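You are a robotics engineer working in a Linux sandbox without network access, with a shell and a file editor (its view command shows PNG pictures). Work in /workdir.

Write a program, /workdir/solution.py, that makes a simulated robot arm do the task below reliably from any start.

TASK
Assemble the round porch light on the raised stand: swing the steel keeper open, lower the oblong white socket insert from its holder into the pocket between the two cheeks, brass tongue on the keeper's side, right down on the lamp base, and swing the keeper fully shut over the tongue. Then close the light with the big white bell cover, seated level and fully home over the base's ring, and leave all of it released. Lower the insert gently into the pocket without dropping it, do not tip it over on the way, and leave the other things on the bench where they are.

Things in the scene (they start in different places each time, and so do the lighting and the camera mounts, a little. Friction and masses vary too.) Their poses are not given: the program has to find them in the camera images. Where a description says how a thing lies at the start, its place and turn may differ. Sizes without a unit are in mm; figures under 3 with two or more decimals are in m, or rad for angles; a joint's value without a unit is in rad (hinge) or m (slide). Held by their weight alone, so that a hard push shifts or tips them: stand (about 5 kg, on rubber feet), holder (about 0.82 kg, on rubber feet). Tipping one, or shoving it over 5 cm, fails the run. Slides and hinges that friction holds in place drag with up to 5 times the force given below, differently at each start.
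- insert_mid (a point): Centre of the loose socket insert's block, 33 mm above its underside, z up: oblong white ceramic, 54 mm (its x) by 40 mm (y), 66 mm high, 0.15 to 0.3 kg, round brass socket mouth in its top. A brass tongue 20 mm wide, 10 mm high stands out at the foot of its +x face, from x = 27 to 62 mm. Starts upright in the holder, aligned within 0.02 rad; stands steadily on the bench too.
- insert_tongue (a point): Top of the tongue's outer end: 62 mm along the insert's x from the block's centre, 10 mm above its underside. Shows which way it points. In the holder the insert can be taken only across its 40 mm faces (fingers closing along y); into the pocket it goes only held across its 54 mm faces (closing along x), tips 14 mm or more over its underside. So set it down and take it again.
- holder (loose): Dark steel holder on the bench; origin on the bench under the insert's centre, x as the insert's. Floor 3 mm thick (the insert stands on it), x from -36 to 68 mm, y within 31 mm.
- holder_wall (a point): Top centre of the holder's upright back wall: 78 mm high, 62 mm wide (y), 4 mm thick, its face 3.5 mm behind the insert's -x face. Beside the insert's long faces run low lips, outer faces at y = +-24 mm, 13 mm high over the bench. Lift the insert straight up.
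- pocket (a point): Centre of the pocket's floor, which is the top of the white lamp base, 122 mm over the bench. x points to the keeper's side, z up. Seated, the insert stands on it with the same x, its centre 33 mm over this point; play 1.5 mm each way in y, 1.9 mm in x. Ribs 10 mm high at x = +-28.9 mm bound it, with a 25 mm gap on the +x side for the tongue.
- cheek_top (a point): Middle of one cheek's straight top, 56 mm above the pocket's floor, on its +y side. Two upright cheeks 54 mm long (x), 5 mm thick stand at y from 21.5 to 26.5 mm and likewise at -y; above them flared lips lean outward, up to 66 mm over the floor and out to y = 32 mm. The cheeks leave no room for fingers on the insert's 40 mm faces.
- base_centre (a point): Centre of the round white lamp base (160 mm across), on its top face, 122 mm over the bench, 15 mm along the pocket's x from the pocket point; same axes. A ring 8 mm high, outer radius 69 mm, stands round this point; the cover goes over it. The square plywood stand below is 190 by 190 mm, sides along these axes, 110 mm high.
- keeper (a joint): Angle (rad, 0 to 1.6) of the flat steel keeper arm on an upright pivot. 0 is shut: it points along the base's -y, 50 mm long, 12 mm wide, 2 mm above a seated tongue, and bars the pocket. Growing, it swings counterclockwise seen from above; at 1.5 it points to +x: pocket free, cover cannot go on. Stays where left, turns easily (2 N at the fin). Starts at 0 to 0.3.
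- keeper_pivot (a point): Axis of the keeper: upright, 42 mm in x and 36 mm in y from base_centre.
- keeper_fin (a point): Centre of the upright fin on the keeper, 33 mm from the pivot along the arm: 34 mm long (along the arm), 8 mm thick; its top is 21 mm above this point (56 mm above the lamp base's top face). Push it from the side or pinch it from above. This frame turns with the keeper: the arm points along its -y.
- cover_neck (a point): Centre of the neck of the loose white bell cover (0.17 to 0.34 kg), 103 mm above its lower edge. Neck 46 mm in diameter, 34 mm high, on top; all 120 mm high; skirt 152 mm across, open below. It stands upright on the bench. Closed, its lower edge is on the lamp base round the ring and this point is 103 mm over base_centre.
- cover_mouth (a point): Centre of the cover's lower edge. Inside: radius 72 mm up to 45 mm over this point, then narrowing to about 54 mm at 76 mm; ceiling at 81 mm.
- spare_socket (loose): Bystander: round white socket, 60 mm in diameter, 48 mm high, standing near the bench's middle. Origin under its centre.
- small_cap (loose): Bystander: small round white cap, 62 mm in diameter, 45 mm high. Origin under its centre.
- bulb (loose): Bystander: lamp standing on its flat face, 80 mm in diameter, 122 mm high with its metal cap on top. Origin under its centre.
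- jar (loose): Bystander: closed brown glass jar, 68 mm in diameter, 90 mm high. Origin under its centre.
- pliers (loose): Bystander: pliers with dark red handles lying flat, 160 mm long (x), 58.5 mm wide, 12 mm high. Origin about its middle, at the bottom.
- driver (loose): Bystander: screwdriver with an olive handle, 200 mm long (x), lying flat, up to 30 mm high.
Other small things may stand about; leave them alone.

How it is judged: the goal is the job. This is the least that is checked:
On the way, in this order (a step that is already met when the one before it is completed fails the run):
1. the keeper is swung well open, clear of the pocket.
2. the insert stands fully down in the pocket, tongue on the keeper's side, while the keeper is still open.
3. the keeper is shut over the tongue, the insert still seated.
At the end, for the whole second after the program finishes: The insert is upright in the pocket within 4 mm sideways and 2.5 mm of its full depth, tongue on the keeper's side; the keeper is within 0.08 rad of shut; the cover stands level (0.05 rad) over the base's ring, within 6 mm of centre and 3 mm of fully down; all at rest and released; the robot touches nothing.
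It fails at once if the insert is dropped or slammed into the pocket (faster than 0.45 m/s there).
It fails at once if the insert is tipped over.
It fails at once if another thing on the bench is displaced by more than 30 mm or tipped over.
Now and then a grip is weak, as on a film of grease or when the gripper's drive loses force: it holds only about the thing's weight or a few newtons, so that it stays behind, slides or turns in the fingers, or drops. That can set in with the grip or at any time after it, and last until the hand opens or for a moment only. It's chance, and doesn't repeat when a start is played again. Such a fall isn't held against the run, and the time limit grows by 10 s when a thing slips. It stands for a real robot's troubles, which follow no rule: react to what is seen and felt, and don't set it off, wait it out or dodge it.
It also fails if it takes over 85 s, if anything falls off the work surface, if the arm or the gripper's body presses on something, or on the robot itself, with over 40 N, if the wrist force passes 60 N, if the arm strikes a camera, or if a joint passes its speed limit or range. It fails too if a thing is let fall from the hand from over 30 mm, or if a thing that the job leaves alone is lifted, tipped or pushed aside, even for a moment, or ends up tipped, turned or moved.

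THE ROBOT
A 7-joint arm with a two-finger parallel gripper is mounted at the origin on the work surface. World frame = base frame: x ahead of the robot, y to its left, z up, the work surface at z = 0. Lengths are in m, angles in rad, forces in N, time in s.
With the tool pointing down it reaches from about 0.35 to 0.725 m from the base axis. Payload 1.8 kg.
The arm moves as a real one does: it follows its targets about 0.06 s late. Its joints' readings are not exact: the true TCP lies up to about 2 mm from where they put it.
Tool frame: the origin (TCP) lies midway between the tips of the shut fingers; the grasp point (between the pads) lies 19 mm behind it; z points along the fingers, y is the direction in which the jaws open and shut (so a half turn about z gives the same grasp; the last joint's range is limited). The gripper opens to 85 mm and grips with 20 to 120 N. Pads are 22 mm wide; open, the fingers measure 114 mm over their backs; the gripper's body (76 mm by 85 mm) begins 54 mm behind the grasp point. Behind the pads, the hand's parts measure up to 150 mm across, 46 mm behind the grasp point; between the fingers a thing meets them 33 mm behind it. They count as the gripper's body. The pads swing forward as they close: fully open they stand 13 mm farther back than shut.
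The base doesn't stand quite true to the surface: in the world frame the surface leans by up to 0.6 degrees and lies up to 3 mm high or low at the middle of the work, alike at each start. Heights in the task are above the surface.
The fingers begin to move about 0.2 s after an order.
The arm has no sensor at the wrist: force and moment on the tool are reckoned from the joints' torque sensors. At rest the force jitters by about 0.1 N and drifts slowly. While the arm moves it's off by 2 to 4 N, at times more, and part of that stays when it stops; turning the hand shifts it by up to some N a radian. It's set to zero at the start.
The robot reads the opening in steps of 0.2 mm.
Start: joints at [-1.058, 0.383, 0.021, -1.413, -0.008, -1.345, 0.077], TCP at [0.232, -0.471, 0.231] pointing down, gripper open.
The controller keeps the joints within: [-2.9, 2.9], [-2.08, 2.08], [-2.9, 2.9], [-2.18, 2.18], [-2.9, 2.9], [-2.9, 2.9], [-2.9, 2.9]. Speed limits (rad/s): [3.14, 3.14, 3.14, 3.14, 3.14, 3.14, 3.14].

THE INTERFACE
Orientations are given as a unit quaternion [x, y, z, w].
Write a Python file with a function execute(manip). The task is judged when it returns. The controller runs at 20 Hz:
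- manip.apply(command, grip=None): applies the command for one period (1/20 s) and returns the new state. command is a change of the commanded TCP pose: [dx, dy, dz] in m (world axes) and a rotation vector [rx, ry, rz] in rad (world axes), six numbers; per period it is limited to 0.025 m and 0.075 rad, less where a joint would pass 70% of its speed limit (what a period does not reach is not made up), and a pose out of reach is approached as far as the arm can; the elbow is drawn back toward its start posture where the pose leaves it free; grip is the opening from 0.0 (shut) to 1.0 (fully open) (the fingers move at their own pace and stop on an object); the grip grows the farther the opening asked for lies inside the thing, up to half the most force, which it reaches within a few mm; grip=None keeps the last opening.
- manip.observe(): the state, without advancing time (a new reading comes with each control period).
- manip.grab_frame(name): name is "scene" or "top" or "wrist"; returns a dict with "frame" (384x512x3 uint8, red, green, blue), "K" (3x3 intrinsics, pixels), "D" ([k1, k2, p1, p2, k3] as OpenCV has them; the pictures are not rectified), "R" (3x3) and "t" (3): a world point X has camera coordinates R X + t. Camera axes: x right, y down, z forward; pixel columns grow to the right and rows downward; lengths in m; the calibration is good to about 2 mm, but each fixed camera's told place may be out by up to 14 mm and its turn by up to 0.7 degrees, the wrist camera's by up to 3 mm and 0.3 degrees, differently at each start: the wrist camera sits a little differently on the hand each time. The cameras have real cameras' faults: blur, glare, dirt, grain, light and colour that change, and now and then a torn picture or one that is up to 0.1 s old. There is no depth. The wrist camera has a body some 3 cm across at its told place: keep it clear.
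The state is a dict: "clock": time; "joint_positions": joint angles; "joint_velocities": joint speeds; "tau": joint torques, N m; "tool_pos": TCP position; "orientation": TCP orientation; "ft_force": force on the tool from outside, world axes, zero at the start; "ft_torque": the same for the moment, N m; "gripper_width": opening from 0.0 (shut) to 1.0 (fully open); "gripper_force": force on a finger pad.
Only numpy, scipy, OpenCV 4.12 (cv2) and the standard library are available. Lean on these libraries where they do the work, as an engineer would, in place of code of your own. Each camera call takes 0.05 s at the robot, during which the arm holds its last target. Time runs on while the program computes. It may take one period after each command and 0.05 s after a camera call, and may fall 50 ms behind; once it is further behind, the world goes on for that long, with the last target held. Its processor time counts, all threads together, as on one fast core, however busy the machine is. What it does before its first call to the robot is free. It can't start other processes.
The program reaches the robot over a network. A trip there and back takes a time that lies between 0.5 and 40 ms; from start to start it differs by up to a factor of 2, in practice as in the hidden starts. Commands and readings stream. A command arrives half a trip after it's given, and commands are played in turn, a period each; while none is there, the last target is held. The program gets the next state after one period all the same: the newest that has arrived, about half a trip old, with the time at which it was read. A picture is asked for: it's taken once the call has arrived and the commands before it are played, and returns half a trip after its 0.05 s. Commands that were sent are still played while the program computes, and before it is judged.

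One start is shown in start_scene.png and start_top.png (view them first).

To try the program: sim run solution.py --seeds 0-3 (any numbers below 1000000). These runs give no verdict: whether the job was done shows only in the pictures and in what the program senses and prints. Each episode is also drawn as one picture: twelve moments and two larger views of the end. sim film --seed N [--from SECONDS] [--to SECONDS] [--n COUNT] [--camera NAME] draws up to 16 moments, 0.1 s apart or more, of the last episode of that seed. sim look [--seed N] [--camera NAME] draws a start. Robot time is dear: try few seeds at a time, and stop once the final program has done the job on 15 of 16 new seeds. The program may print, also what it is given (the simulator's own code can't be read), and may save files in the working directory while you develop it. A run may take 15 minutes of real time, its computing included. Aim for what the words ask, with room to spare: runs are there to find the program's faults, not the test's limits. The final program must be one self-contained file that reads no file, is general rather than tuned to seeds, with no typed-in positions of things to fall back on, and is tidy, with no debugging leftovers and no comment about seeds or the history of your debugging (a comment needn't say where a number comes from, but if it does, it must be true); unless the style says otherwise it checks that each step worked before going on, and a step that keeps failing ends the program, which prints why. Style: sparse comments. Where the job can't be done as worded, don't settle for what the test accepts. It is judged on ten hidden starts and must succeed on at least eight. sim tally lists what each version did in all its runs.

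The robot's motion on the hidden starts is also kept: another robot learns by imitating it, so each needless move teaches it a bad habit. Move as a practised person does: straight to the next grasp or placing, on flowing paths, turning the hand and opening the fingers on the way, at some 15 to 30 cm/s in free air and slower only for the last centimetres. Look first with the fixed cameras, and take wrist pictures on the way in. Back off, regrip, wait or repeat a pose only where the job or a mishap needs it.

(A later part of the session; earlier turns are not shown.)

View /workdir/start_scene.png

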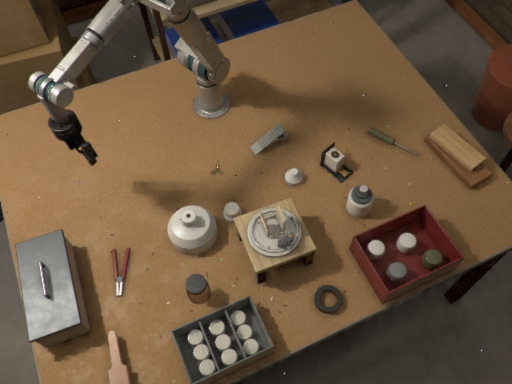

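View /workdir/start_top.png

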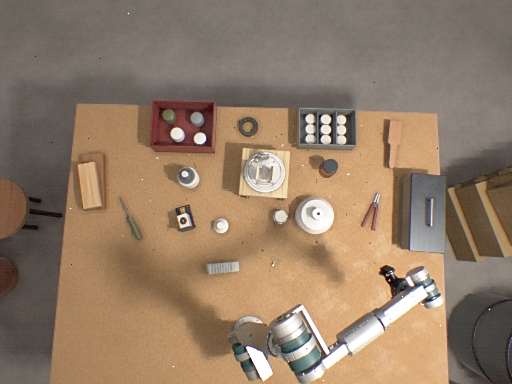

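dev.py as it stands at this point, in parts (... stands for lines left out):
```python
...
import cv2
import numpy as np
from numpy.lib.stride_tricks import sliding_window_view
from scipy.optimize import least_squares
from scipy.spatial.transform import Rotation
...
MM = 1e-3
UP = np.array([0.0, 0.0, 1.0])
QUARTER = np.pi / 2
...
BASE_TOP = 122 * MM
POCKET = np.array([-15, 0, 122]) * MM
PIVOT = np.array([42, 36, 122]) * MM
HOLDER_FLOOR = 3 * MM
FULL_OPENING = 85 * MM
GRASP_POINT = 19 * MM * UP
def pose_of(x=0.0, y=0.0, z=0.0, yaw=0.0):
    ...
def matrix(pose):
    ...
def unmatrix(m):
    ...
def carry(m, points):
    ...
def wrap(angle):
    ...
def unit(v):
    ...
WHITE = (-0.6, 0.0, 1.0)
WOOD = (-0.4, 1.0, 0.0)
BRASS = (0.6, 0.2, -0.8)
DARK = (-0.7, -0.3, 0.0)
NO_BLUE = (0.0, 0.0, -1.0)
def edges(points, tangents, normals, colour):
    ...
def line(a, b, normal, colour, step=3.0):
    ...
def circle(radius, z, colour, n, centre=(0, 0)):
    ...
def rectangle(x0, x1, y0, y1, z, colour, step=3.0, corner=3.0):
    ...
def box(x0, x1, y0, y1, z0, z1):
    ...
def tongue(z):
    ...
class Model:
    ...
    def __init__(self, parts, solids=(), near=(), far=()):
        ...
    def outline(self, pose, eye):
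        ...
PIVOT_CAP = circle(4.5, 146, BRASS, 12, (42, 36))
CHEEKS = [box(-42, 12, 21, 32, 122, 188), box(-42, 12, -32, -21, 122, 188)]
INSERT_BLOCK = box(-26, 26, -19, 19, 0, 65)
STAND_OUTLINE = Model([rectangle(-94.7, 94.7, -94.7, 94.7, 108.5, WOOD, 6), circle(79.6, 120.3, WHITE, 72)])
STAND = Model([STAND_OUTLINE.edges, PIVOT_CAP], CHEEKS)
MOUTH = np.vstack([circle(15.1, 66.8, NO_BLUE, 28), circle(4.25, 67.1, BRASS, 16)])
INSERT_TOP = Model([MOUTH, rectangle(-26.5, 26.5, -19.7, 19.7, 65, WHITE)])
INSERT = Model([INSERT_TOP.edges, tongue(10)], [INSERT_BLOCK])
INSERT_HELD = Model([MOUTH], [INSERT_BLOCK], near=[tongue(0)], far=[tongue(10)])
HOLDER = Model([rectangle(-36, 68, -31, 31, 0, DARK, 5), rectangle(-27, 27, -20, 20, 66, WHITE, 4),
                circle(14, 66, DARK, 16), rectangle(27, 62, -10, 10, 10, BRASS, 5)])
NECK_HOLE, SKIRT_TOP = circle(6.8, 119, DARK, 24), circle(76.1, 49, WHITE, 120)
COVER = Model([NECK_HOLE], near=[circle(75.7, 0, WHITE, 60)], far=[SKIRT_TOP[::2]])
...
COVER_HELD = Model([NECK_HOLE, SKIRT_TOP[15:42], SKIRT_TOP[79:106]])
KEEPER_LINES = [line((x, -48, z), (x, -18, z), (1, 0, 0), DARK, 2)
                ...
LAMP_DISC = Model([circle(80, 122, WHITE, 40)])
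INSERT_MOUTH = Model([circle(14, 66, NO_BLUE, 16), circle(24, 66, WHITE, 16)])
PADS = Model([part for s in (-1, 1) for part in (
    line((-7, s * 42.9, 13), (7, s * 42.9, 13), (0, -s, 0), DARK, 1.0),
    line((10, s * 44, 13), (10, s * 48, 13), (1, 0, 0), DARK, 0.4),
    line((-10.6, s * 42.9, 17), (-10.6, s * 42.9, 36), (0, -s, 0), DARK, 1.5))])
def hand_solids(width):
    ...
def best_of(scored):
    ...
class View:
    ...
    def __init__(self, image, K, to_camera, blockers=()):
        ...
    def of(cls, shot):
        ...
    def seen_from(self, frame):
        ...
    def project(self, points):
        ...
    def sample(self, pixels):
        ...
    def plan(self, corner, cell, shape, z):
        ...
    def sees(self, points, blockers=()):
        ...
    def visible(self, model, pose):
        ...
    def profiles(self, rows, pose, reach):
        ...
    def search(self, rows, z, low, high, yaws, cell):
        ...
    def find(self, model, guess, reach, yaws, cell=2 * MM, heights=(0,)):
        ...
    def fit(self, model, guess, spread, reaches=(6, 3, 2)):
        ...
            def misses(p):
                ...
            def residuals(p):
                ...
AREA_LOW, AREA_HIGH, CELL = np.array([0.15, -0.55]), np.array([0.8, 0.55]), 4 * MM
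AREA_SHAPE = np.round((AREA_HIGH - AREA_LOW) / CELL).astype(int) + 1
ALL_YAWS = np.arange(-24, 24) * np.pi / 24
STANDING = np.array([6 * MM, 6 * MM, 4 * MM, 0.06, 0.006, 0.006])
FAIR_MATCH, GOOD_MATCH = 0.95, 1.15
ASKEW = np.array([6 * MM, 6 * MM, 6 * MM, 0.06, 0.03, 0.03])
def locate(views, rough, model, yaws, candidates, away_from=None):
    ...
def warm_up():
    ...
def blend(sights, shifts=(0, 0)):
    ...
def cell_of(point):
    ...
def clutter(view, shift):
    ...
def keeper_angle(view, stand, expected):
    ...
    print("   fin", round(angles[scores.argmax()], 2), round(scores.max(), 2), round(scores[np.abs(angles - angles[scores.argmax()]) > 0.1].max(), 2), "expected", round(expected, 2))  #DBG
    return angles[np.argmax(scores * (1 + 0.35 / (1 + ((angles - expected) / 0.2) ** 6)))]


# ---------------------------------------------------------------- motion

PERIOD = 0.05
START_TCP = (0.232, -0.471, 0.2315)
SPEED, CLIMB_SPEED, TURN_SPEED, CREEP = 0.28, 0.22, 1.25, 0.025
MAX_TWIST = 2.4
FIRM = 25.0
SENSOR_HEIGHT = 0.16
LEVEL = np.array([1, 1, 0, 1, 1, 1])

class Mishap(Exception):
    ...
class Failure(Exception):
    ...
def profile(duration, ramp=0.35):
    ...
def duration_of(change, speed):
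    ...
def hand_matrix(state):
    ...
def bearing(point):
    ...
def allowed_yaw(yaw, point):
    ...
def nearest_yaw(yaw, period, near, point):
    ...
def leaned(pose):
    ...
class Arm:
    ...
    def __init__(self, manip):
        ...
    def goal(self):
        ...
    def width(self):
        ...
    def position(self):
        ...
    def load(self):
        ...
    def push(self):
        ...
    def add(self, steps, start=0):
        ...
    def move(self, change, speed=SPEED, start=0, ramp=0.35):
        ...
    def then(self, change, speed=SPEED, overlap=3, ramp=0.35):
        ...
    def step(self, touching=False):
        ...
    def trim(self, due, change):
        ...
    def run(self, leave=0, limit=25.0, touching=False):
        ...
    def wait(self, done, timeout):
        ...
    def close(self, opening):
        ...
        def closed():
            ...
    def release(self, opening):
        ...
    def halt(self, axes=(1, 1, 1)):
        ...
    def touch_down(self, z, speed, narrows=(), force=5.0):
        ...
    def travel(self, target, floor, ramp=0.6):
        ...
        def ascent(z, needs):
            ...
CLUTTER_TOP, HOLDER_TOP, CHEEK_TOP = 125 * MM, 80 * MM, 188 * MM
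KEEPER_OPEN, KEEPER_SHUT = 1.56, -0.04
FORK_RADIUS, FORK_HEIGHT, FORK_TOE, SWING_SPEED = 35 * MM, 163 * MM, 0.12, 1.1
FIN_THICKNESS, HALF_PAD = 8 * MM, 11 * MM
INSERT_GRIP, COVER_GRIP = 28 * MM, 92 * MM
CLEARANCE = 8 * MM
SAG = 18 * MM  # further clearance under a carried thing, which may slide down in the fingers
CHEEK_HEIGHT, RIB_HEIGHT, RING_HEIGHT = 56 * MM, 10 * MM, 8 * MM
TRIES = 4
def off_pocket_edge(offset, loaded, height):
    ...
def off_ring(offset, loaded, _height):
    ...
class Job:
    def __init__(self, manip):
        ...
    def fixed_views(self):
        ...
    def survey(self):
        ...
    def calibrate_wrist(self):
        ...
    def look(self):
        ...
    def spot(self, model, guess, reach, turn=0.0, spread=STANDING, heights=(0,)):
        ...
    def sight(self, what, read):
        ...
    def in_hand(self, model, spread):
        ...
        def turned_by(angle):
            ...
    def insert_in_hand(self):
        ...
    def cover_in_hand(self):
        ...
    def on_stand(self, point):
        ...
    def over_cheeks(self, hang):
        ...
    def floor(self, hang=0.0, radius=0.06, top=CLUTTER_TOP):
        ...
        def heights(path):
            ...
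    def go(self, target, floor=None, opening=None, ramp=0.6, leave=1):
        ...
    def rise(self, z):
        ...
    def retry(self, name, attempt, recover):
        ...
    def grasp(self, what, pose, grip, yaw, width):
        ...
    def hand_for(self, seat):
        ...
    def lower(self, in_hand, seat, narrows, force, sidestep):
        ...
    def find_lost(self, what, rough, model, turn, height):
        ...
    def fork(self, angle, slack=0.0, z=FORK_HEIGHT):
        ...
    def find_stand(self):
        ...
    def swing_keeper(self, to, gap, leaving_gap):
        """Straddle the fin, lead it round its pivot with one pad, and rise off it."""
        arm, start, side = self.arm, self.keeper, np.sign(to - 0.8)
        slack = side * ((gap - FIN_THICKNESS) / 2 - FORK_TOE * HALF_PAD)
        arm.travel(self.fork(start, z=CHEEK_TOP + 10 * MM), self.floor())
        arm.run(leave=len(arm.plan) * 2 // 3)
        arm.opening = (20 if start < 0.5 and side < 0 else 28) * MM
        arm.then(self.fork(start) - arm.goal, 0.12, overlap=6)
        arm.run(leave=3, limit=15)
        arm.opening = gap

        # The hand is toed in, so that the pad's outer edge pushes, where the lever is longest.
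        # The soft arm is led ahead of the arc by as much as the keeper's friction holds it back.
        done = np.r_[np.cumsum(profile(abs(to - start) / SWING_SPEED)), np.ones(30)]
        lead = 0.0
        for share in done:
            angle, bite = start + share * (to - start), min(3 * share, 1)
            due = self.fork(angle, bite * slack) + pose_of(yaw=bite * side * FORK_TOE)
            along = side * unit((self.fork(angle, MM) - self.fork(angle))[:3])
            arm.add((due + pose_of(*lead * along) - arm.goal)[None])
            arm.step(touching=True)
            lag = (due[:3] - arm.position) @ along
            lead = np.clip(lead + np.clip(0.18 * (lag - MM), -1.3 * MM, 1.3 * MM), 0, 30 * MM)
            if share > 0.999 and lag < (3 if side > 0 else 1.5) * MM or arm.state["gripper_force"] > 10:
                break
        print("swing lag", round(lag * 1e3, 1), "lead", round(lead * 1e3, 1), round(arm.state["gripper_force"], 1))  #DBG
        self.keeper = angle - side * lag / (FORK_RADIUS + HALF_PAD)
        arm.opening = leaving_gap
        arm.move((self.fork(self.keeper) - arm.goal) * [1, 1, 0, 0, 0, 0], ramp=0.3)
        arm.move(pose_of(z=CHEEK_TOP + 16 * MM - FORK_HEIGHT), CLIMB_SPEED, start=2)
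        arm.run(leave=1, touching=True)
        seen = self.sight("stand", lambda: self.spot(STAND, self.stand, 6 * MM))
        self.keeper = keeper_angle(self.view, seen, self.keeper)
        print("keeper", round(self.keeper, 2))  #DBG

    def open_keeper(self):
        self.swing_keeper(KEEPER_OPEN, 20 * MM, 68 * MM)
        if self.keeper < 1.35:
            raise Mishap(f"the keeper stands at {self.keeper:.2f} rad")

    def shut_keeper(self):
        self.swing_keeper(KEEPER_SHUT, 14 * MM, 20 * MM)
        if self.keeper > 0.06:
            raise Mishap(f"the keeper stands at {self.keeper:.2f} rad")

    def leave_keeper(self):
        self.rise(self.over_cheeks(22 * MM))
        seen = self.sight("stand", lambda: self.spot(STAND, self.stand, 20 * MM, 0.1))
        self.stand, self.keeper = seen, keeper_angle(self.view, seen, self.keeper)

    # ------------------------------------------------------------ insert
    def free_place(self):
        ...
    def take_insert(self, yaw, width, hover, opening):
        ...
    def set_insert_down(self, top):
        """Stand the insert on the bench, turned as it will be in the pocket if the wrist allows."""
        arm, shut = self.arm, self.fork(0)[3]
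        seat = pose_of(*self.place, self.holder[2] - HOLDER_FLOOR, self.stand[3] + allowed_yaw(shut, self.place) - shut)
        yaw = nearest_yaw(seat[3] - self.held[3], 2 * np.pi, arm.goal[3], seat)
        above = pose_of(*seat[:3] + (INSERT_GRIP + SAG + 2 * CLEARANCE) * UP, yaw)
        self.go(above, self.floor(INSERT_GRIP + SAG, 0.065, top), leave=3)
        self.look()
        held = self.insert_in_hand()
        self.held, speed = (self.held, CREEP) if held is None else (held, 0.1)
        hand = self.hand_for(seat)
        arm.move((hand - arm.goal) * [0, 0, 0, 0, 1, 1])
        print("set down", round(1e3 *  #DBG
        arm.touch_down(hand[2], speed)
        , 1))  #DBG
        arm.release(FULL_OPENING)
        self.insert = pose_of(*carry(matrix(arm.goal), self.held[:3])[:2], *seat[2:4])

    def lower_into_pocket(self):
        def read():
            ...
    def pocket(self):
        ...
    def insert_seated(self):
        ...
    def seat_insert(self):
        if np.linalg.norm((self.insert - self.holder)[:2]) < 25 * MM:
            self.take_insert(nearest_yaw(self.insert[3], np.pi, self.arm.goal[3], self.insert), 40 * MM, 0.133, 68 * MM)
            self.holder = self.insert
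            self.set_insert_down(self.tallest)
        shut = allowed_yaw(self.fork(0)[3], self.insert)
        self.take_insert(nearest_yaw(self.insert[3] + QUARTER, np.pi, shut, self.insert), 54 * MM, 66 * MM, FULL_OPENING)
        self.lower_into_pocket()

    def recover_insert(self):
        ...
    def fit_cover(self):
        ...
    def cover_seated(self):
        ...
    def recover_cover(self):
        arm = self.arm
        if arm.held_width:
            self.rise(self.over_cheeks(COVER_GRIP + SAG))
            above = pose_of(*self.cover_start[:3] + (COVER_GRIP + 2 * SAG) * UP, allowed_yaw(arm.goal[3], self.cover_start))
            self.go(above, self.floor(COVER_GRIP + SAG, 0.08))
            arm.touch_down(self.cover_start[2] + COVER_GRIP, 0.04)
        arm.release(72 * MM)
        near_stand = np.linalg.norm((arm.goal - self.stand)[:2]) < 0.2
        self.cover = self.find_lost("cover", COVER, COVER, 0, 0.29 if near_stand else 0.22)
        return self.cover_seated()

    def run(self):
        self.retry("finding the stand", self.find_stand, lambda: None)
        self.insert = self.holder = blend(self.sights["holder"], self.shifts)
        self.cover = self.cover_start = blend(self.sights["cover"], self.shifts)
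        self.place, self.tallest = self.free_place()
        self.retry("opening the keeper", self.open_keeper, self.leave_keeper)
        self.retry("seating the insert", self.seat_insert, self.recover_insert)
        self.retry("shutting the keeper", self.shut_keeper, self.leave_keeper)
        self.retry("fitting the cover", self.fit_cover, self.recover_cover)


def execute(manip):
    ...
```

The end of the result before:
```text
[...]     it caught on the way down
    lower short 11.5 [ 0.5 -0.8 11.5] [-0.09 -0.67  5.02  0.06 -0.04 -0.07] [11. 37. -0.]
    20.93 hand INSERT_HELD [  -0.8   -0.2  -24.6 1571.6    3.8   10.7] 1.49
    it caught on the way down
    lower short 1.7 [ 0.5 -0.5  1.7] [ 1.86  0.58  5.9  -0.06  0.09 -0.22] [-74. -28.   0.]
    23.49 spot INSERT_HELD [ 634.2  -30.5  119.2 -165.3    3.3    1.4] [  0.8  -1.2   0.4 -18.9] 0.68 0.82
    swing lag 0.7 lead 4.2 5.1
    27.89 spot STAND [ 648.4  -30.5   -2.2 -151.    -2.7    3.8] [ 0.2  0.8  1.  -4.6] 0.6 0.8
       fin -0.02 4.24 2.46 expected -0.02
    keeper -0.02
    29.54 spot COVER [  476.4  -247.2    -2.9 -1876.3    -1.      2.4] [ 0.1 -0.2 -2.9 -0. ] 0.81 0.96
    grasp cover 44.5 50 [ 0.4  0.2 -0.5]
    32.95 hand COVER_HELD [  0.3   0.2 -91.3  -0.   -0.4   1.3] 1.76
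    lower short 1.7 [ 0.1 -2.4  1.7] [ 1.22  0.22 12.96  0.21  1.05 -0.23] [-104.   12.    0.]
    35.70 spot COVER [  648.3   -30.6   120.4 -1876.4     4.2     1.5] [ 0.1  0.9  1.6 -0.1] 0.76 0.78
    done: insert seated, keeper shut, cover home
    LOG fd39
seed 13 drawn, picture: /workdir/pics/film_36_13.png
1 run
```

```bash
cd /workdir && python3 - <<'E'
s=open('dev.py').read()
def R(a,b):
    global s
    assert s.count(a)==1,(s.count(a),a); s=s.replace(a,b)
R('''        seat = pose_of(*self.place, self.holder[2] - HOLDER_FLOOR, self.stand[3] + allowed_yaw(shut, self.place) - shut)
''','''        turn = self.stand[3] + allowed_yaw(shut, self.place) - shut
        seat = pose_of(*self.place, self.holder[2] - HOLDER_FLOOR, turn)
''')
R('''        if np.linalg.norm((self.insert - self.holder)[:2]) < 25 * MM:
            self.take_insert(nearest_yaw(self.insert[3], np.pi, self.arm.goal[3], self.insert), 40 * MM, 0.133, 68 * MM)
''','''        if np.linalg.norm((self.insert - self.holder)[:2]) < 25 * MM:
            yaw = nearest_yaw(self.insert[3], np.pi, self.arm.goal[3], self.insert)
            self.take_insert(yaw, width=40 * MM, hover=133 * MM, opening=68 * MM)
''')
R('''        shut = allowed_yaw(self.fork(0)[3], self.insert)
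        self.take_insert(nearest_yaw(self.insert[3] + QUARTER, np.pi, shut, self.insert), 54 * MM, 66 * MM, FULL_OPENING)
''','''        yaw = nearest_yaw(self.insert[3] + QUARTER, np.pi, allowed_yaw(self.fork(0)[3], self.insert), self.insert)
        self.take_insert(yaw, width=54 * MM, hover=66 * MM, opening=FULL_OPENING)
''')
R('''            self.rise(self.over_cheeks(COVER_GRIP + SAG))
            above = pose_of(*self.cover_start[:3] + (COVER_GRIP + 2 * SAG) * UP, allowed_yaw(arm.goal[3], self.cover_start))
            self.go(above, self.floor(COVER_GRIP + SAG, 0.08))
            arm.touch_down(self.cover_start[2] + COVER_GRIP, 0.04)
''','''            place = self.cover_start[:3] + COVER_GRIP * UP
            above = pose_of(*place + 2 * SAG * UP, allowed_yaw(arm.goal[3], place))
            self.rise(arm.goal[2] + 10 * MM)
            self.go(above, self.floor(COVER_GRIP + SAG, 0.08))
            arm.touch_down(place[2], 0.04)
''')
R("self.swing_keeper(KEEPER_OPEN, 20 * MM, 68 * MM)","self.swing_keeper(KEEPER_OPEN, gap=20 * MM, leaving_gap=68 * MM)")
R("self.swing_keeper(KEEPER_SHUT, 14 * MM, 20 * MM)","self.swing_keeper(KEEPER_SHUT, gap=14 * MM, leaving_gap=20 * MM)")
R("np.sign(to - 0.8)","np.sign(to - KEEPER_OPEN / 2)")
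R("def leave_keeper(self)","def recover_keeper(self)"); s=s.replace("self.leave_keeper","self.recover_keeper")
R("        self.rise(self.over_cheeks(22 * MM))\n","        self.rise(self.over_cheeks(8 * MM))\n")
R("START_TCP = (0.232, -0.471, 0.2315)","START_TCP = (0.232, -0.471, 0.2315)")
open('dev.py','w').write(s)
E
grep -v '#DBG$' dev.py > solution.py; awk 'length>120{print FILENAME": "FNR": "length}' solution.py; python3 -m pyflakes solution.py 2>&1 | head; sed -n '345,$p' solution.py
```

```text

class Mishap(Exception):
    """A step did not work out; it may be tried again."""


class Failure(Exception):
    """The job cannot go on."""


def profile(duration, ramp=0.35):
    """Shares of a move for each period: steady speed between smooth ramps."""
    flat = max(duration / PERIOD, 1.0)
    steady = np.r_[np.ones(int(flat)), flat % 1]
    shares = np.convolve(steady, np.hanning(round(ramp / PERIOD) + 2)[1:-1])
    return shares / shares.sum()


def duration_of(change, speed):
    size = np.linalg.norm(change[:3])
    return max(size / speed, np.sqrt(size / 1.0), np.linalg.norm(change[3:]) / TURN_SPEED)


def hand_matrix(state):
    m = np.eye(4)
    m[:3, :3] = Rotation.from_quat(state["orientation"]).as_matrix() * [1, -1, -1]
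    m[:3, 3] = state["tool_pos"]
    return m


def bearing(point):
    return np.arctan2(point[1], point[0])


def allowed_yaw(yaw, point):
    return np.clip(yaw, bearing(point) - MAX_TWIST, bearing(point) + MAX_TWIST)


def nearest_yaw(yaw, period, near, point):
    """Among yaws a period apart, the one nearest to near that the last joint allows at this point."""
    options = yaw + period * np.arange(-4, 5)
    excess = np.abs(options - allowed_yaw(options, point))
    return options[np.argmin(np.abs(options - near) + 20 * excess)]


def leaned(pose):
    """Far out, the hand leans back toward the base so that the elbow stays bent."""
    tilt = np.clip((np.hypot(*pose[:2]) - 0.69) / 0.3, 0, 0.2)
    side = bearing(pose) - pose[3]
    return np.r_[pose[:4], -tilt * np.cos(side), tilt * np.sin(side)]


class Arm:
    """Plays overlapping smooth moves, watching the wrist force and the grip."""

    def __init__(self, manip):
        self.manip = manip
        self.state = manip.observe()
        self.pose = pose_of(*START_TCP, unmatrix(hand_matrix(self.state))[3])
        self.plan = np.zeros((0, 6))
        self.loads = [self.load] * 8
        self.opening = FULL_OPENING
        self.held_width = None

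    @property
    def goal(self):
        return self.pose + self.plan.sum(0)

    @property
    def width(self):
        return self.state["gripper_width"] * FULL_OPENING

    @property
    def position(self):
        return np.array(self.state["tool_pos"])

    @property
    def load(self):
        return np.r_[self.state["ft_force"], self.state["ft_torque"]]

    @property
    def push(self):
        """Recent rise of the force and moment on the tool."""
        return self.loads[-1] - np.median(self.loads[:5], axis=0)

    def add(self, steps, start=0):
        start = max(start, 0)
        missing = start + len(steps) - len(self.plan)
        self.plan = np.pad(self.plan, ((0, max(missing, 0)), (0, 0)))
        self.plan[start:start + len(steps)] += steps

    def move(self, change, speed=SPEED, start=0, ramp=0.35):
        self.add(np.outer(profile(duration_of(change, speed), ramp), change), start)

    def then(self, change, speed=SPEED, overlap=3, ramp=0.35):
        self.move(change, speed, len(self.plan) - overlap, ramp)

    def step(self, touching=False):
        change, self.plan = self.plan[:1].sum(0), self.plan[1:]
        before, self.pose = matrix(self.pose), self.pose + change
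        turn = Rotation.from_matrix(matrix(self.pose)[:3, :3] @ before[:3, :3].T).as_rotvec()
        command = np.r_[change[:3], turn] + (0 if touching else self.trim(before, change))
        self.state = self.manip.apply(command, float(np.clip(self.opening / FULL_OPENING, 0, 1)))
        self.loads = self.loads[1:] + [self.load]
        if self.held_width and self.width < self.held_width - 4 * MM:
            self.held_width = None
            self.plan = np.outer(np.linspace(1, 0, 7)[1:], change)
            raise Mishap("it slipped out of the fingers")

    def trim(self, due, change):
        """Slow pull toward the planned pose; a quicker one would set the soft arm swaying."""
        real = hand_matrix(self.state)
        error = np.r_[due[:3, 3] - real[:3, 3], Rotation.from_matrix(due[:3, :3] @ real[:3, :3].T).as_rotvec()]
        across, upward, turning = np.hypot(*change[:2]) / MM, change[2] / MM, np.abs(change[3:]).sum() / 0.005
        pace = np.array([across, across, upward, across, across, across]) ** 2 + turning ** 2
        return 0.015 * error / (1 + pace)

    def run(self, leave=0, limit=25.0, touching=False):
        """Play the plan up to its last periods; stop if the hand runs into something."""
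        while len(self.plan) > leave:
            self.step(touching)
            if np.linalg.norm(self.push[:3]) > limit:
                self.halt()
                raise Mishap("the hand ran into something")

    def wait(self, done, timeout):
        for _ in range(round(timeout / PERIOD)):
            if done():
                break
            self.step(touching=True)

    def close(self, opening):
        """Close the fingers until they press or stand still; returns their force."""
        self.opening, widths = opening, []
        self.run(limit=15)

        def closed():
            widths.append(self.width)
            return self.state["gripper_force"] > FIRM or len(widths) > 6 and np.ptp(widths[-4:]) < 0.3 * MM

        self.wait(closed, 1.2)
        return self.state["gripper_force"]

    def release(self, opening):
        width, self.held_width, self.opening = self.width, None, opening
        self.wait(lambda: self.width > min(width + 3 * MM, opening - MM), 1.0)

    def halt(self, axes=(1, 1, 1)):
        """Drop the plan and ease the load off."""
        self.plan = np.outer(profile(0, 0.15), pose_of(*(self.position - self.pose[:3]) * axes))

    def touch_down(self, z, speed, narrows=(), force=5.0):
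        """Sink toward height z until the load is borne, creeping through the narrows above it.

        Just over a narrow the hand waits for its sway to die down. Returns the height
        of the touch over z, or -inf if nothing was felt.
        """
        rate, patience, narrows = 0.0, 12, z + np.array(narrows)
        while self.goal[2] > z - 9 * MM:
            over = self.position[2] - narrows
            free = np.r_[self.goal[2] - z - 4 * MM, np.maximum(self.goal[2] - narrows, -over) - 3 * MM]
            ahead = max(free.min(), 0)
            wanted = min(speed, CREEP + 5 * ahead)
            swaying = np.linalg.norm(self.position[:2] - self.goal[:2]) > MM
            if patience and swaying and np.any((over > 1.5 * MM) & (over < 7 * MM)):
                wanted, patience = 0.0, patience - 1
            rate = min(wanted, rate + 0.02) if self.plan[:1, 2].sum() > -CREEP * PERIOD / 2 else 0.0
            self.add(pose_of(z=-rate * PERIOD)[None])
            self.step(touching=True)
            if self.push[2] > (force if ahead < 3 * MM else 10):
                self.halt((0, 0, 1))
                return self.position[2] - z
        return -np.inf

    def travel(self, target, floor, ramp=0.6):
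        """Go to target along the lowest arch that stays over floor(xy) once it is under way."""
        start, begin = self.goal, max(len(self.plan) - 3, 0)
        level = (target - start) * LEVEL
        shares = profile(duration_of(level, SPEED), ramp)
        done = np.cumsum(shares)
        under_way = np.minimum(done, 1 - done) * np.linalg.norm(level[:2]) > 4 * MM
        need = np.where(under_way, floor(start[:2] + np.outer(done, level[:2])), -1.0)
        if np.all(start[2] + done * (target[2] - start[2]) >= need):
            return self.move(target - start, SPEED, begin, ramp)
        top = max(need.max() + 6 * MM, start[2], target[2])

        def ascent(z, needs):
            """Steps of the climb from z, and how many of them must come before moving off."""
            rise = (top - z) * profile(duration_of(pose_of(z=top - z), CLIMB_SPEED))
            heights = z + np.cumsum(np.pad(rise, (0, len(needs))))
            return rise, next(k for k in range(len(rise) + 1) if np.all(heights[k:k + len(needs)] >= needs))

        (rise, lead), (fall, lag) = ascent(start[2], need), ascent(target[2], need[::-1])
        self.add(np.outer(rise, pose_of(z=1)), begin)
        self.add(np.outer(shares, level), begin + lead)
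        self.add(np.outer(-fall[::-1], pose_of(z=1)), begin + lead + len(shares) + lag - len(fall))


# ---------------------------------------------------------------- the job

CLUTTER_TOP, HOLDER_TOP, CHEEK_TOP = 125 * MM, 80 * MM, 188 * MM
KEEPER_OPEN, KEEPER_SHUT = 1.56, -0.04
FORK_RADIUS, FORK_HEIGHT, FORK_TOE, SWING_SPEED = 35 * MM, 163 * MM, 0.12, 1.1
FIN_THICKNESS, HALF_PAD = 8 * MM, 11 * MM
INSERT_GRIP, COVER_GRIP = 28 * MM, 92 * MM
CLEARANCE = 8 * MM
SAG = 18 * MM  # further clearance under a carried thing, which may slide down in the fingers
CHEEK_HEIGHT, RIB_HEIGHT, RING_HEIGHT = 56 * MM, 10 * MM, 8 * MM
TRIES = 4


def off_pocket_edge(offset, loaded, height):
    """Step away from the cheek or the rib that bears the insert."""
    axis = [0, 1] if height > CHEEK_HEIGHT / 2 else [1, 0]
    return offset - 1.8 * MM * np.sign(loaded) * axis


def off_ring(offset, loaded, _height):
    """Step toward the side on which the ring bears the cover; if that fails, try the other thirds."""
    if offset.any():
        return matrix(pose_of(yaw=2 * np.pi / 3))[:2, :2] @ offset
    return 2.2 * MM * unit(loaded)


class Job:
    def __init__(self, manip):
        self.manip = manip
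        self.held = None
        self.survey()
        self.arm = Arm(manip)
        self.calibrate_wrist()

    # ------------------------------------------------------------ looking

    def fixed_views(self):
        return [View.of(self.manip.grab_frame(name)) for name in ("top", "scene")]

    def survey(self):
        for _ in range(TRIES):
            self.fixed = self.fixed_views()
            stand = locate(self.fixed, LAMP_DISC, STAND_OUTLINE, ALL_YAWS[12:36] / 2, 2)
            self.stand = blend(stand)
            self.sights = {"stand": stand,
                           "holder": locate(self.fixed, INSERT_MOUTH, HOLDER, ALL_YAWS, 5, self.stand),
                           "cover": locate(self.fixed, COVER, COVER, [0], 2, self.stand)}
            missing = [name for name, sights in self.sights.items() if max(s for _, s in sights) < 0.33]
            if not missing:
                return
        raise Failure("the fixed cameras do not show the " + " or the ".join(missing))

    def calibrate_wrist(self):
        """Find where the wrist camera really sits from the open pads in its picture."""
        spread = np.array([2 * MM, 2 * MM, 2 * MM, 0.0015, 0.0005, 0.0005])
        for _ in range(TRIES):
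            view = View.of(self.manip.grab_frame("wrist")).seen_from(hand_matrix(self.manip.observe()))
            pads, agree = view.fit(PADS, pose_of(), spread, (9, 4, 2))
            if agree > 0.6:
                break
        else:
            pads = pose_of()
        self.told_mount, self.mount = view.to_camera, view.to_camera @ matrix(pads)

    def look(self):
        view = View.of(self.manip.grab_frame("wrist"))
        self.hand = np.linalg.inv(view.to_camera) @ self.told_mount
        blockers = [(self.hand, hand_solids(self.arm.width))]
        self.view = View(view.image, view.K, self.mount @ np.linalg.inv(self.hand), blockers)
        return self.view

    def spot(self, model, guess, reach, turn=0.0, spread=STANDING, heights=(0,)):
        """Pose of a thing near the guess in the last wrist picture, or None."""
        yaws = guess[3] + np.arange(-turn, turn + 0.01, 0.05)
        rough, score = self.view.find(model, guess, reach, yaws, heights=heights)
        pose, agree = self.view.fit(model, rough, spread)
        return pose if score + agree > FAIR_MATCH else None

    def sight(self, what, read):
        """What read() makes of a new wrist picture; a poor picture is taken again."""
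        for _ in range(3):
            self.look()
            found = read()
            if found is not None:
                return found
        raise Mishap(f"the wrist camera does not show the {what} as expected")

    def in_hand(self, model, spread):
        """Pose of the held thing in the hand's frame, or None. It may have slid down or turned between the pads."""
        view = self.view.seen_from(self.hand)
        view.blockers = [(np.eye(4), hand_solids(self.arm.width))]
        guess, heights = pose_of(z=self.held[2], yaw=self.held[3]), np.arange(-35, 11, 5) * MM

        def turned_by(angle):
            frame = matrix(np.r_[GRASP_POINT, 0, angle, 0]) @ matrix(pose_of(*-GRASP_POINT))
            rough, score = view.seen_from(frame).find(model, guess, 14 * MM, guess[3:4], heights=heights)
            pose, agree = view.fit(model, unmatrix(frame @ matrix(rough)), spread)
            return pose, score + agree

        pose, match = turned_by(0)
        if match < GOOD_MATCH:
            turned = best_of(turned_by(side * k * 0.06) for side in (-1, 1) for k in range(1, 6))
            if turned[1] > GOOD_MATCH:
                pose, match = turned
        return pose if match > FAIR_MATCH else None

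    def insert_in_hand(self):
        tilts = 0.004 + 0.006 * np.abs([np.cos(self.held[3]), np.sin(self.held[3])])
        return self.in_hand(INSERT_HELD, np.array([3 * MM, 0.5 * MM, 3 * MM, 0.004, *tilts]))

    def cover_in_hand(self):
        return self.in_hand(COVER_HELD, np.array([3 * MM, 1 * MM, 4 * MM, 0.001, 0.02, 0.005]))

    def on_stand(self, point):
        return carry(matrix(self.stand), point)

    # ------------------------------------------------------------ common moves

    def over_cheeks(self, hang):
        return self.stand[2] + CHEEK_TOP + CLEARANCE + hang

    def floor(self, hang=0.0, radius=0.06, top=CLUTTER_TOP):
        """Least height for the fingertips, with a load of this radius hanging under them."""
        def heights(path):
            near = np.linalg.norm(path - self.stand[:2], axis=1) < radius + 0.06
            return np.where(near, self.over_cheeks(hang), top + CLEARANCE + hang)
        return heights

    def go(self, target, floor=None, opening=None, ramp=0.6, leave=1):
        arm = self.arm
        arm.travel(leaned(target), floor or self.floor(), ramp)
        arm.run(leave=len(arm.plan) * 2 // 3)
        arm.opening = opening or arm.opening
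        arm.run(leave)

    def rise(self, z):
        self.arm.then(pose_of(z=max(z - self.arm.goal[2], 0)), CLIMB_SPEED)
        self.arm.run(leave=1, limit=np.inf)

    def retry(self, name, attempt, recover):
        """Run a step; after a mishap, recover() prepares the next try or reports the step done."""
        for tried in range(TRIES):
            try:
                if tried:
                    self.arm.run(limit=np.inf)
                    if recover():
                        return
                return attempt()
            except Mishap as mishap:
                print(f"{name}: {mishap}")
        raise Failure(f"{name} keeps failing")

    def grasp(self, what, pose, grip, yaw, width):
        """Come down on a standing thing and grip it with the fingertips this high over its underside."""
< truncated lines 352-369 >
...seat."""
        arm, held = self.arm, self.held
        hand = pose_of(yaw=arm.goal[3] + wrap(seat[3] - held[3] - arm.goal[3]))
        if np.hypot(*held[4:]) > 0.04:
            hand[4:] = unmatrix(matrix(pose_of(yaw=seat[3])) @ np.linalg.inv(matrix(held)))[4:]
        hand[:3] = seat[:3] - carry(matrix(hand), held[:3])
        return hand

    def lower(self, in_hand, seat, narrows, force, sidestep):
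        """Bring the held thing down on its seat. If it catches at one of the narrows, the wrist moment
        tells which side is loaded, and sidestep() gives the offset for the next try, in the seat's axes."""
        arm, hand = self.arm, self.hand_for(seat)
        axes, offset = matrix(seat)[:2, :2], np.zeros(2)
        arm.move((hand - arm.goal) * LEVEL, 0.1)
        arm.run(leave=10)
        for _ in range(TRIES):
            short = arm.touch_down(hand[2], 0.12, narrows, force)
            moment = arm.push[3:] - np.cross((self.held[2] - SENSOR_HEIGHT) * UP, arm.push[:3])
            if short < min(narrows) / 2:
                return
            arm.run(limit=np.inf, touching=True)
            self.look()
            held = in_hand()
            if held is not None and np.linalg.norm((held - self.held)[:3]) > 2 * MM:
                print("it has shifted in the fingers")
                short, self.held = short + held[2] - self.held[2], held
                if short < min(narrows) / 2:
                    return
            print("it caught on the way down")
            offset = sidestep(offset, np.cross(UP, moment)[:2] @ axes, short)
            hand = self.hand_for(seat + pose_of(*axes @ offset))
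            arm.then(pose_of(z=6 * MM), CLIMB_SPEED, ramp=0.2)
            arm.then((hand - arm.goal) * LEVEL, 0.05, overlap=2)
            arm.run(limit=np.inf, touching=True)
            arm.loads = [arm.load] * 8
        raise Mishap("it does not go down")

    def find_lost(self, what, rough, model, turn, height):
        """Look for a thing that is not where it was meant to be: under the hand, then all over the bench."""
        arm, yaws = self.arm, ALL_YAWS if turn else [0]
        self.rise(max(self.floor()(arm.goal[None, :2])[0] + 0.03, height))
        levels = (0, BASE_TOP, BASE_TOP + 8 * MM)
        for _ in range(3):
            self.look()
            found, _ = self.view.find(model, pose_of(*arm.goal[:2], self.stand[2]), 0.1, yaws, 3 * MM, levels)
            found = self.spot(model, found, 6 * MM, turn, spread=ASKEW)
            if found is not None:
                return found
            found = blend(locate(self.fixed_views(), rough, model, yaws, 5), self.shifts)
            if not 0.33 < np.hypot(*found[:2]) < 0.73:
                break
            self.go(pose_of(*found[:2], height, allowed_yaw(arm.goal[3], found)))
        raise Failure(f"the {what} is not standing upright anywhere within reach")

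    # ------------------------------------------------------------ stand and keeper

    def fork(self, angle, slack=0.0, z=FORK_HEIGHT):
        """Hand pose astride the fin, moved by slack toward the side to which it opens."""
        point = carry(matrix(pose_of(*PIVOT[:2], z, angle)), [slack, -FORK_RADIUS, 0])
        flip = np.pi * np.round((bearing(self.stand) - self.stand[3] + QUARTER - KEEPER_OPEN / 2) / np.pi)
        return leaned(pose_of(*self.on_stand(point), self.stand[3] + angle - QUARTER + flip))

    def find_stand(self):
        self.go(self.fork(0.15, z=0.23), opening=28 * MM)
        self.stand = self.sight("stand", lambda: self.spot(STAND_OUTLINE, self.stand, 36 * MM, 0.1))
        turns = [self.stand + pose_of(yaw=k * QUARTER) for k in (0, 1, -1, 2)]
        brass = [(self.view.profiles(PIVOT_CAP, turn, 2)[2] @ BRASS).max(1).mean() for turn in turns]
        if max(brass) > 2 * brass[0] + 5:
            self.stand = self.view.fit(STAND, turns[np.argmax(brass)], STANDING)[0]
        self.keeper = np.clip(keeper_angle(self.view, self.stand, 0.15), 0.0, 0.3)
        centre = self.on_stand(BASE_TOP * UP)
        self.shifts = [pose_of(*(centre - pose[:3])[:2]) * (score > 0.33) for pose, score in self.sights["stand"]]

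    def swing_keeper(self, to, gap, leaving_gap):
        """Straddle the fin, lead it round its pivot with one pad, and rise off it."""
        arm, start, side = self.arm, self.keeper, np.sign(to - KEEPER_OPEN / 2)
        slack = side * ((gap - FIN_THICKNESS) / 2 - FORK_TOE * HALF_PAD)
        arm.travel(self.fork(start, z=CHEEK_TOP + 10 * MM), self.floor())
        arm.run(leave=len(arm.plan) * 2 // 3)
        arm.opening = (20 if start < 0.5 and side < 0 else 28) * MM
        arm.then(self.fork(start) - arm.goal, 0.12, overlap=6)
        arm.run(leave=3, limit=15)
        arm.opening = gap

        # The hand is toed in, so that the pad's outer edge pushes, where the lever is longest.
        # The soft arm is led ahead of the arc by as much as the keeper's friction holds it back.
        done = np.r_[np.cumsum(profile(abs(to - start) / SWING_SPEED)), np.ones(30)]
        lead = 0.0
        for share in done:
            angle, bite = start + share * (to - start), min(3 * share, 1)
            due = self.fork(angle, bite * slack) + pose_of(yaw=bite * side * FORK_TOE)
            along = side * unit((self.fork(angle, MM) - self.fork(angle))[:3])
            arm.add((due + pose_of(*lead * along) - arm.goal)[None])
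            arm.step(touching=True)
            lag = (due[:3] - arm.position) @ along
            lead = np.clip(lead + np.clip(0.18 * (lag - MM), -1.3 * MM, 1.3 * MM), 0, 30 * MM)
            if share > 0.999 and lag < (3 if side > 0 else 1.5) * MM or arm.state["gripper_force"] > 10:
                break
        self.keeper = angle - side * lag / (FORK_RADIUS + HALF_PAD)
        arm.opening = leaving_gap
        arm.move((self.fork(self.keeper) - arm.goal) * [1, 1, 0, 0, 0, 0], ramp=0.3)
        arm.move(pose_of(z=CHEEK_TOP + 16 * MM - FORK_HEIGHT), CLIMB_SPEED, start=2)
        arm.run(leave=1, touching=True)
        seen = self.sight("stand", lambda: self.spot(STAND, self.stand, 6 * MM))
        self.keeper = keeper_angle(self.view, seen, self.keeper)

    def open_keeper(self):
        self.swing_keeper(KEEPER_OPEN, gap=20 * MM, leaving_gap=68 * MM)
        if self.keeper < 1.35:
            raise Mishap(f"the keeper stands at {self.keeper:.2f} rad")

    def shut_keeper(self):
        self.swing_keeper(KEEPER_SHUT, gap=14 * MM, leaving_gap=20 * MM)
        if self.keeper > 0.06:
            raise Mishap(f"the keeper stands at {self.keeper:.2f} rad")

    def recover_keeper(self):
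        self.rise(self.over_cheeks(8 * MM))
        seen = self.sight("stand", lambda: self.spot(STAND, self.stand, 20 * MM, 0.1))
        self.stand, self.keeper = seen, keeper_angle(self.view, seen, self.keeper)

    # ------------------------------------------------------------ insert

    def free_place(self):
        """A clear place on the way from the holder to the stand, and the height to clear to get there."""
        busy = np.maximum(*(clutter(view, shift) for view, shift in zip(self.fixed, self.shifts)))
        corners = self.on_stand(np.array([[x, y, 110] for x in (-103, 103) for y in (-103, 103)]) * MM)
        hidden = [v.eye + (c - v.eye) * v.eye[2] / (v.eye[2] - c[2]) for v in self.fixed for c in corners]
        cv2.fillConvexPoly(busy, cv2.convexHull(np.array([cell_of(c) for c in [*corners, *hidden]])), 1)
        holder = cell_of(carry(matrix(self.holder), [16 * MM, 0, 0]))
        others = cv2.circle(busy.copy(), holder, round(0.105 / CELL), 0, -1)
        cv2.circle(busy, holder, round(0.05 / CELL), 1, -1)
        room = cv2.distanceTransform(1 - busy, cv2.DIST_L2, 5) * CELL
        points = AREA_LOW + CELL * np.indices(busy.shape)[::-1].transpose(1, 2, 0)
        reach, *legs = (np.linalg.norm(points - p, axis=2) for p in (0, self.holder[:2], self.stand[:2]))
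        cost = sum(legs) + 10 * np.maximum(0.08 - room, 0) + 10 * ((reach < 0.375) | (reach > 0.68) | (room < 0.068))
        best = np.unravel_index(cost.argmin(), cost.shape)
        if cost[best] > 10:
            raise Failure("there is no clear place to set the insert down")
        way = cv2.line(np.zeros_like(busy), cell_of(self.holder), cell_of(points[best]), 1, round(0.12 / CELL))
        return points[best], CLUTTER_TOP if (way & others).any() else HOLDER_TOP

    def take_insert(self, yaw, width, hover, opening):
        arm, guess = self.arm, self.insert
        above = pose_of(*guess[:3] + hover * UP, yaw)
        if np.linalg.norm((above - arm.goal)[:2]) < 8 * MM and arm.goal[2] < above[2]:
            arm.move(pose_of(z=above[2] - arm.goal[2]), CLIMB_SPEED)
            arm.then((above - arm.goal) * LEVEL, overlap=8)
            arm.opening = opening
            arm.run(leave=1)
        else:
            self.go(above, opening=opening)
        self.insert = self.sight("insert", lambda: self.spot(INSERT, guess, 20 * MM, 0.2))
        self.grasp("insert", self.insert, INSERT_GRIP, yaw + self.insert[3] - guess[3], width)

    def set_insert_down(self, top):
        """Stand the insert on the bench, turned as it will be in the pocket if the wrist allows."""
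        arm, shut = self.arm, self.fork(0)[3]
        turn = self.stand[3] + allowed_yaw(shut, self.place) - shut
        seat = pose_of(*self.place, self.holder[2] - HOLDER_FLOOR, turn)
        yaw = nearest_yaw(seat[3] - self.held[3], 2 * np.pi, arm.goal[3], seat)
        above = pose_of(*seat[:3] + (INSERT_GRIP + SAG + 2 * CLEARANCE) * UP, yaw)
        self.go(above, self.floor(INSERT_GRIP + SAG, 0.065, top), leave=3)
        self.look()
        held = self.insert_in_hand()
        self.held, speed = (self.held, CREEP) if held is None else (held, 0.1)
        hand = self.hand_for(seat)
        arm.move((hand - arm.goal) * [0, 0, 0, 0, 1, 1])
        arm.touch_down(hand[2], speed)
        arm.release(FULL_OPENING)
        self.insert = pose_of(*carry(matrix(arm.goal), self.held[:3])[:2], *seat[2:4])

    def lower_into_pocket(self):
        def read():
            held = self.insert_in_hand()
            if held is None:
                return None
            self.view.blockers.append((self.hand @ matrix(held), [box(-30, 65, -23, 23, -2, 68)]))
            stand = self.spot(STAND, self.stand, 6 * MM)
            return None if stand is None else (held, stand)

        yaw = nearest_yaw(self.stand[3] - self.held[3], 2 * np.pi, self.arm.goal[3], self.stand)
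        above = pose_of(*self.pocket()[:2], self.over_cheeks(INSERT_GRIP + SAG), yaw)
        self.go(above, self.floor(INSERT_GRIP + SAG, 0.065), ramp=0.9)
        self.held, self.stand = self.sight("insert over the pocket", read)
        self.lower(self.insert_in_hand, self.pocket(), (CHEEK_HEIGHT, RIB_HEIGHT), 5, off_pocket_edge)
        self.arm.release(68 * MM)
        self.rise(self.over_cheeks(6 * MM))
        self.insert = self.sight("insert", lambda: self.spot(INSERT_HELD, self.pocket(), 8 * MM, heights=(0, 10 * MM)))
        if not self.insert_seated():
            raise Mishap("the insert is not fully down")

    def pocket(self):
        return pose_of(*self.on_stand(POCKET), self.stand[3])

    def insert_seated(self):
        off = self.insert - self.pocket()
        return np.hypot(*off[:2]) < 6 * MM and off[2] < 5 * MM and abs(wrap(off[3])) < 0.2

    def seat_insert(self):
        if np.linalg.norm((self.insert - self.holder)[:2]) < 25 * MM:
            yaw = nearest_yaw(self.insert[3], np.pi, self.arm.goal[3], self.insert)
            self.take_insert(yaw, width=40 * MM, hover=133 * MM, opening=68 * MM)
            self.holder = self.insert
            self.set_insert_down(self.tallest)
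        yaw = nearest_yaw(self.insert[3] + QUARTER, np.pi, allowed_yaw(self.fork(0)[3], self.insert), self.insert)
        self.take_insert(yaw, width=54 * MM, hover=66 * MM, opening=FULL_OPENING)
        self.lower_into_pocket()

    def recover_insert(self):
        arm = self.arm
        if arm.held_width:
            self.rise(arm.goal[2] + 10 * MM)
            self.set_insert_down(CLUTTER_TOP)
        else:
            arm.release(max(arm.width, 68 * MM))
            self.insert = self.find_lost("insert", INSERT_MOUTH, INSERT, 0.1, 0.17)
        return self.insert_seated()

    # ------------------------------------------------------------ cover

    def fit_cover(self):
        arm = self.arm
        yaw = allowed_yaw(arm.goal[3], self.cover)
        self.go(pose_of(*self.cover[:3] + 0.155 * UP, yaw), opening=72 * MM)
        self.cover = self.sight("cover", lambda: self.spot(COVER, pose_of(*self.cover[:3], yaw), 24 * MM))
        self.grasp("cover", self.cover, COVER_GRIP, yaw, 46 * MM)
        centre = self.on_stand(BASE_TOP * UP)
        above = pose_of(*centre[:2], self.over_cheeks(COVER_GRIP + SAG), allowed_yaw(yaw, centre))
        self.go(above, self.floor(COVER_GRIP + SAG, 0.08), ramp=0.9)
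        self.held = self.sight("cover in the hand", self.cover_in_hand)
        seat = pose_of(*centre, above[3] + self.held[3])
        self.lower(self.cover_in_hand, seat, (RING_HEIGHT,), 10, off_ring)
        arm.release(72 * MM)
        self.rise(seat[2] + 0.15)
        self.cover = self.sight("cover", lambda: self.spot(COVER, seat, 12 * MM, spread=ASKEW))
        if not self.cover_seated():
            raise Mishap("the cover is not fully home")

    def cover_seated(self):
        off = self.cover[:3] - self.on_stand(BASE_TOP * UP)
        return np.hypot(*off[:2]) < 5 * MM and off[2] < 5 * MM and np.hypot(*self.cover[4:]) < 0.03

    def recover_cover(self):
        arm = self.arm
        if arm.held_width:
            place = self.cover_start[:3] + COVER_GRIP * UP
            above = pose_of(*place + 2 * SAG * UP, allowed_yaw(arm.goal[3], place))
            self.rise(arm.goal[2] + 10 * MM)
            self.go(above, self.floor(COVER_GRIP + SAG, 0.08))
            arm.touch_down(place[2], 0.04)
        arm.release(72 * MM)
        near_stand = np.linalg.norm((arm.goal - self.stand)[:2]) < 0.2
        self.cover = self.find_lost("cover", COVER, COVER, 0, 0.29 if near_stand else 0.22)
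        return self.cover_seated()

    def run(self):
        self.retry("finding the stand", self.find_stand, lambda: None)
        self.insert = self.holder = blend(self.sights["holder"], self.shifts)
        self.cover = self.cover_start = blend(self.sights["cover"], self.shifts)
        self.place, self.tallest = self.free_place()
        self.retry("opening the keeper", self.open_keeper, self.recover_keeper)
        self.retry("seating the insert", self.seat_insert, self.recover_insert)
        self.retry("shutting the keeper", self.shut_keeper, self.recover_keeper)
        self.retry("fitting the cover", self.fit_cover, self.recover_cover)


def execute(manip):
    warm_up()
    try:
        Job(manip).run()
        print("done: insert seated, keeper shut, cover home")
    except Failure as failure:
        print(f"stopped: {failure}")
```

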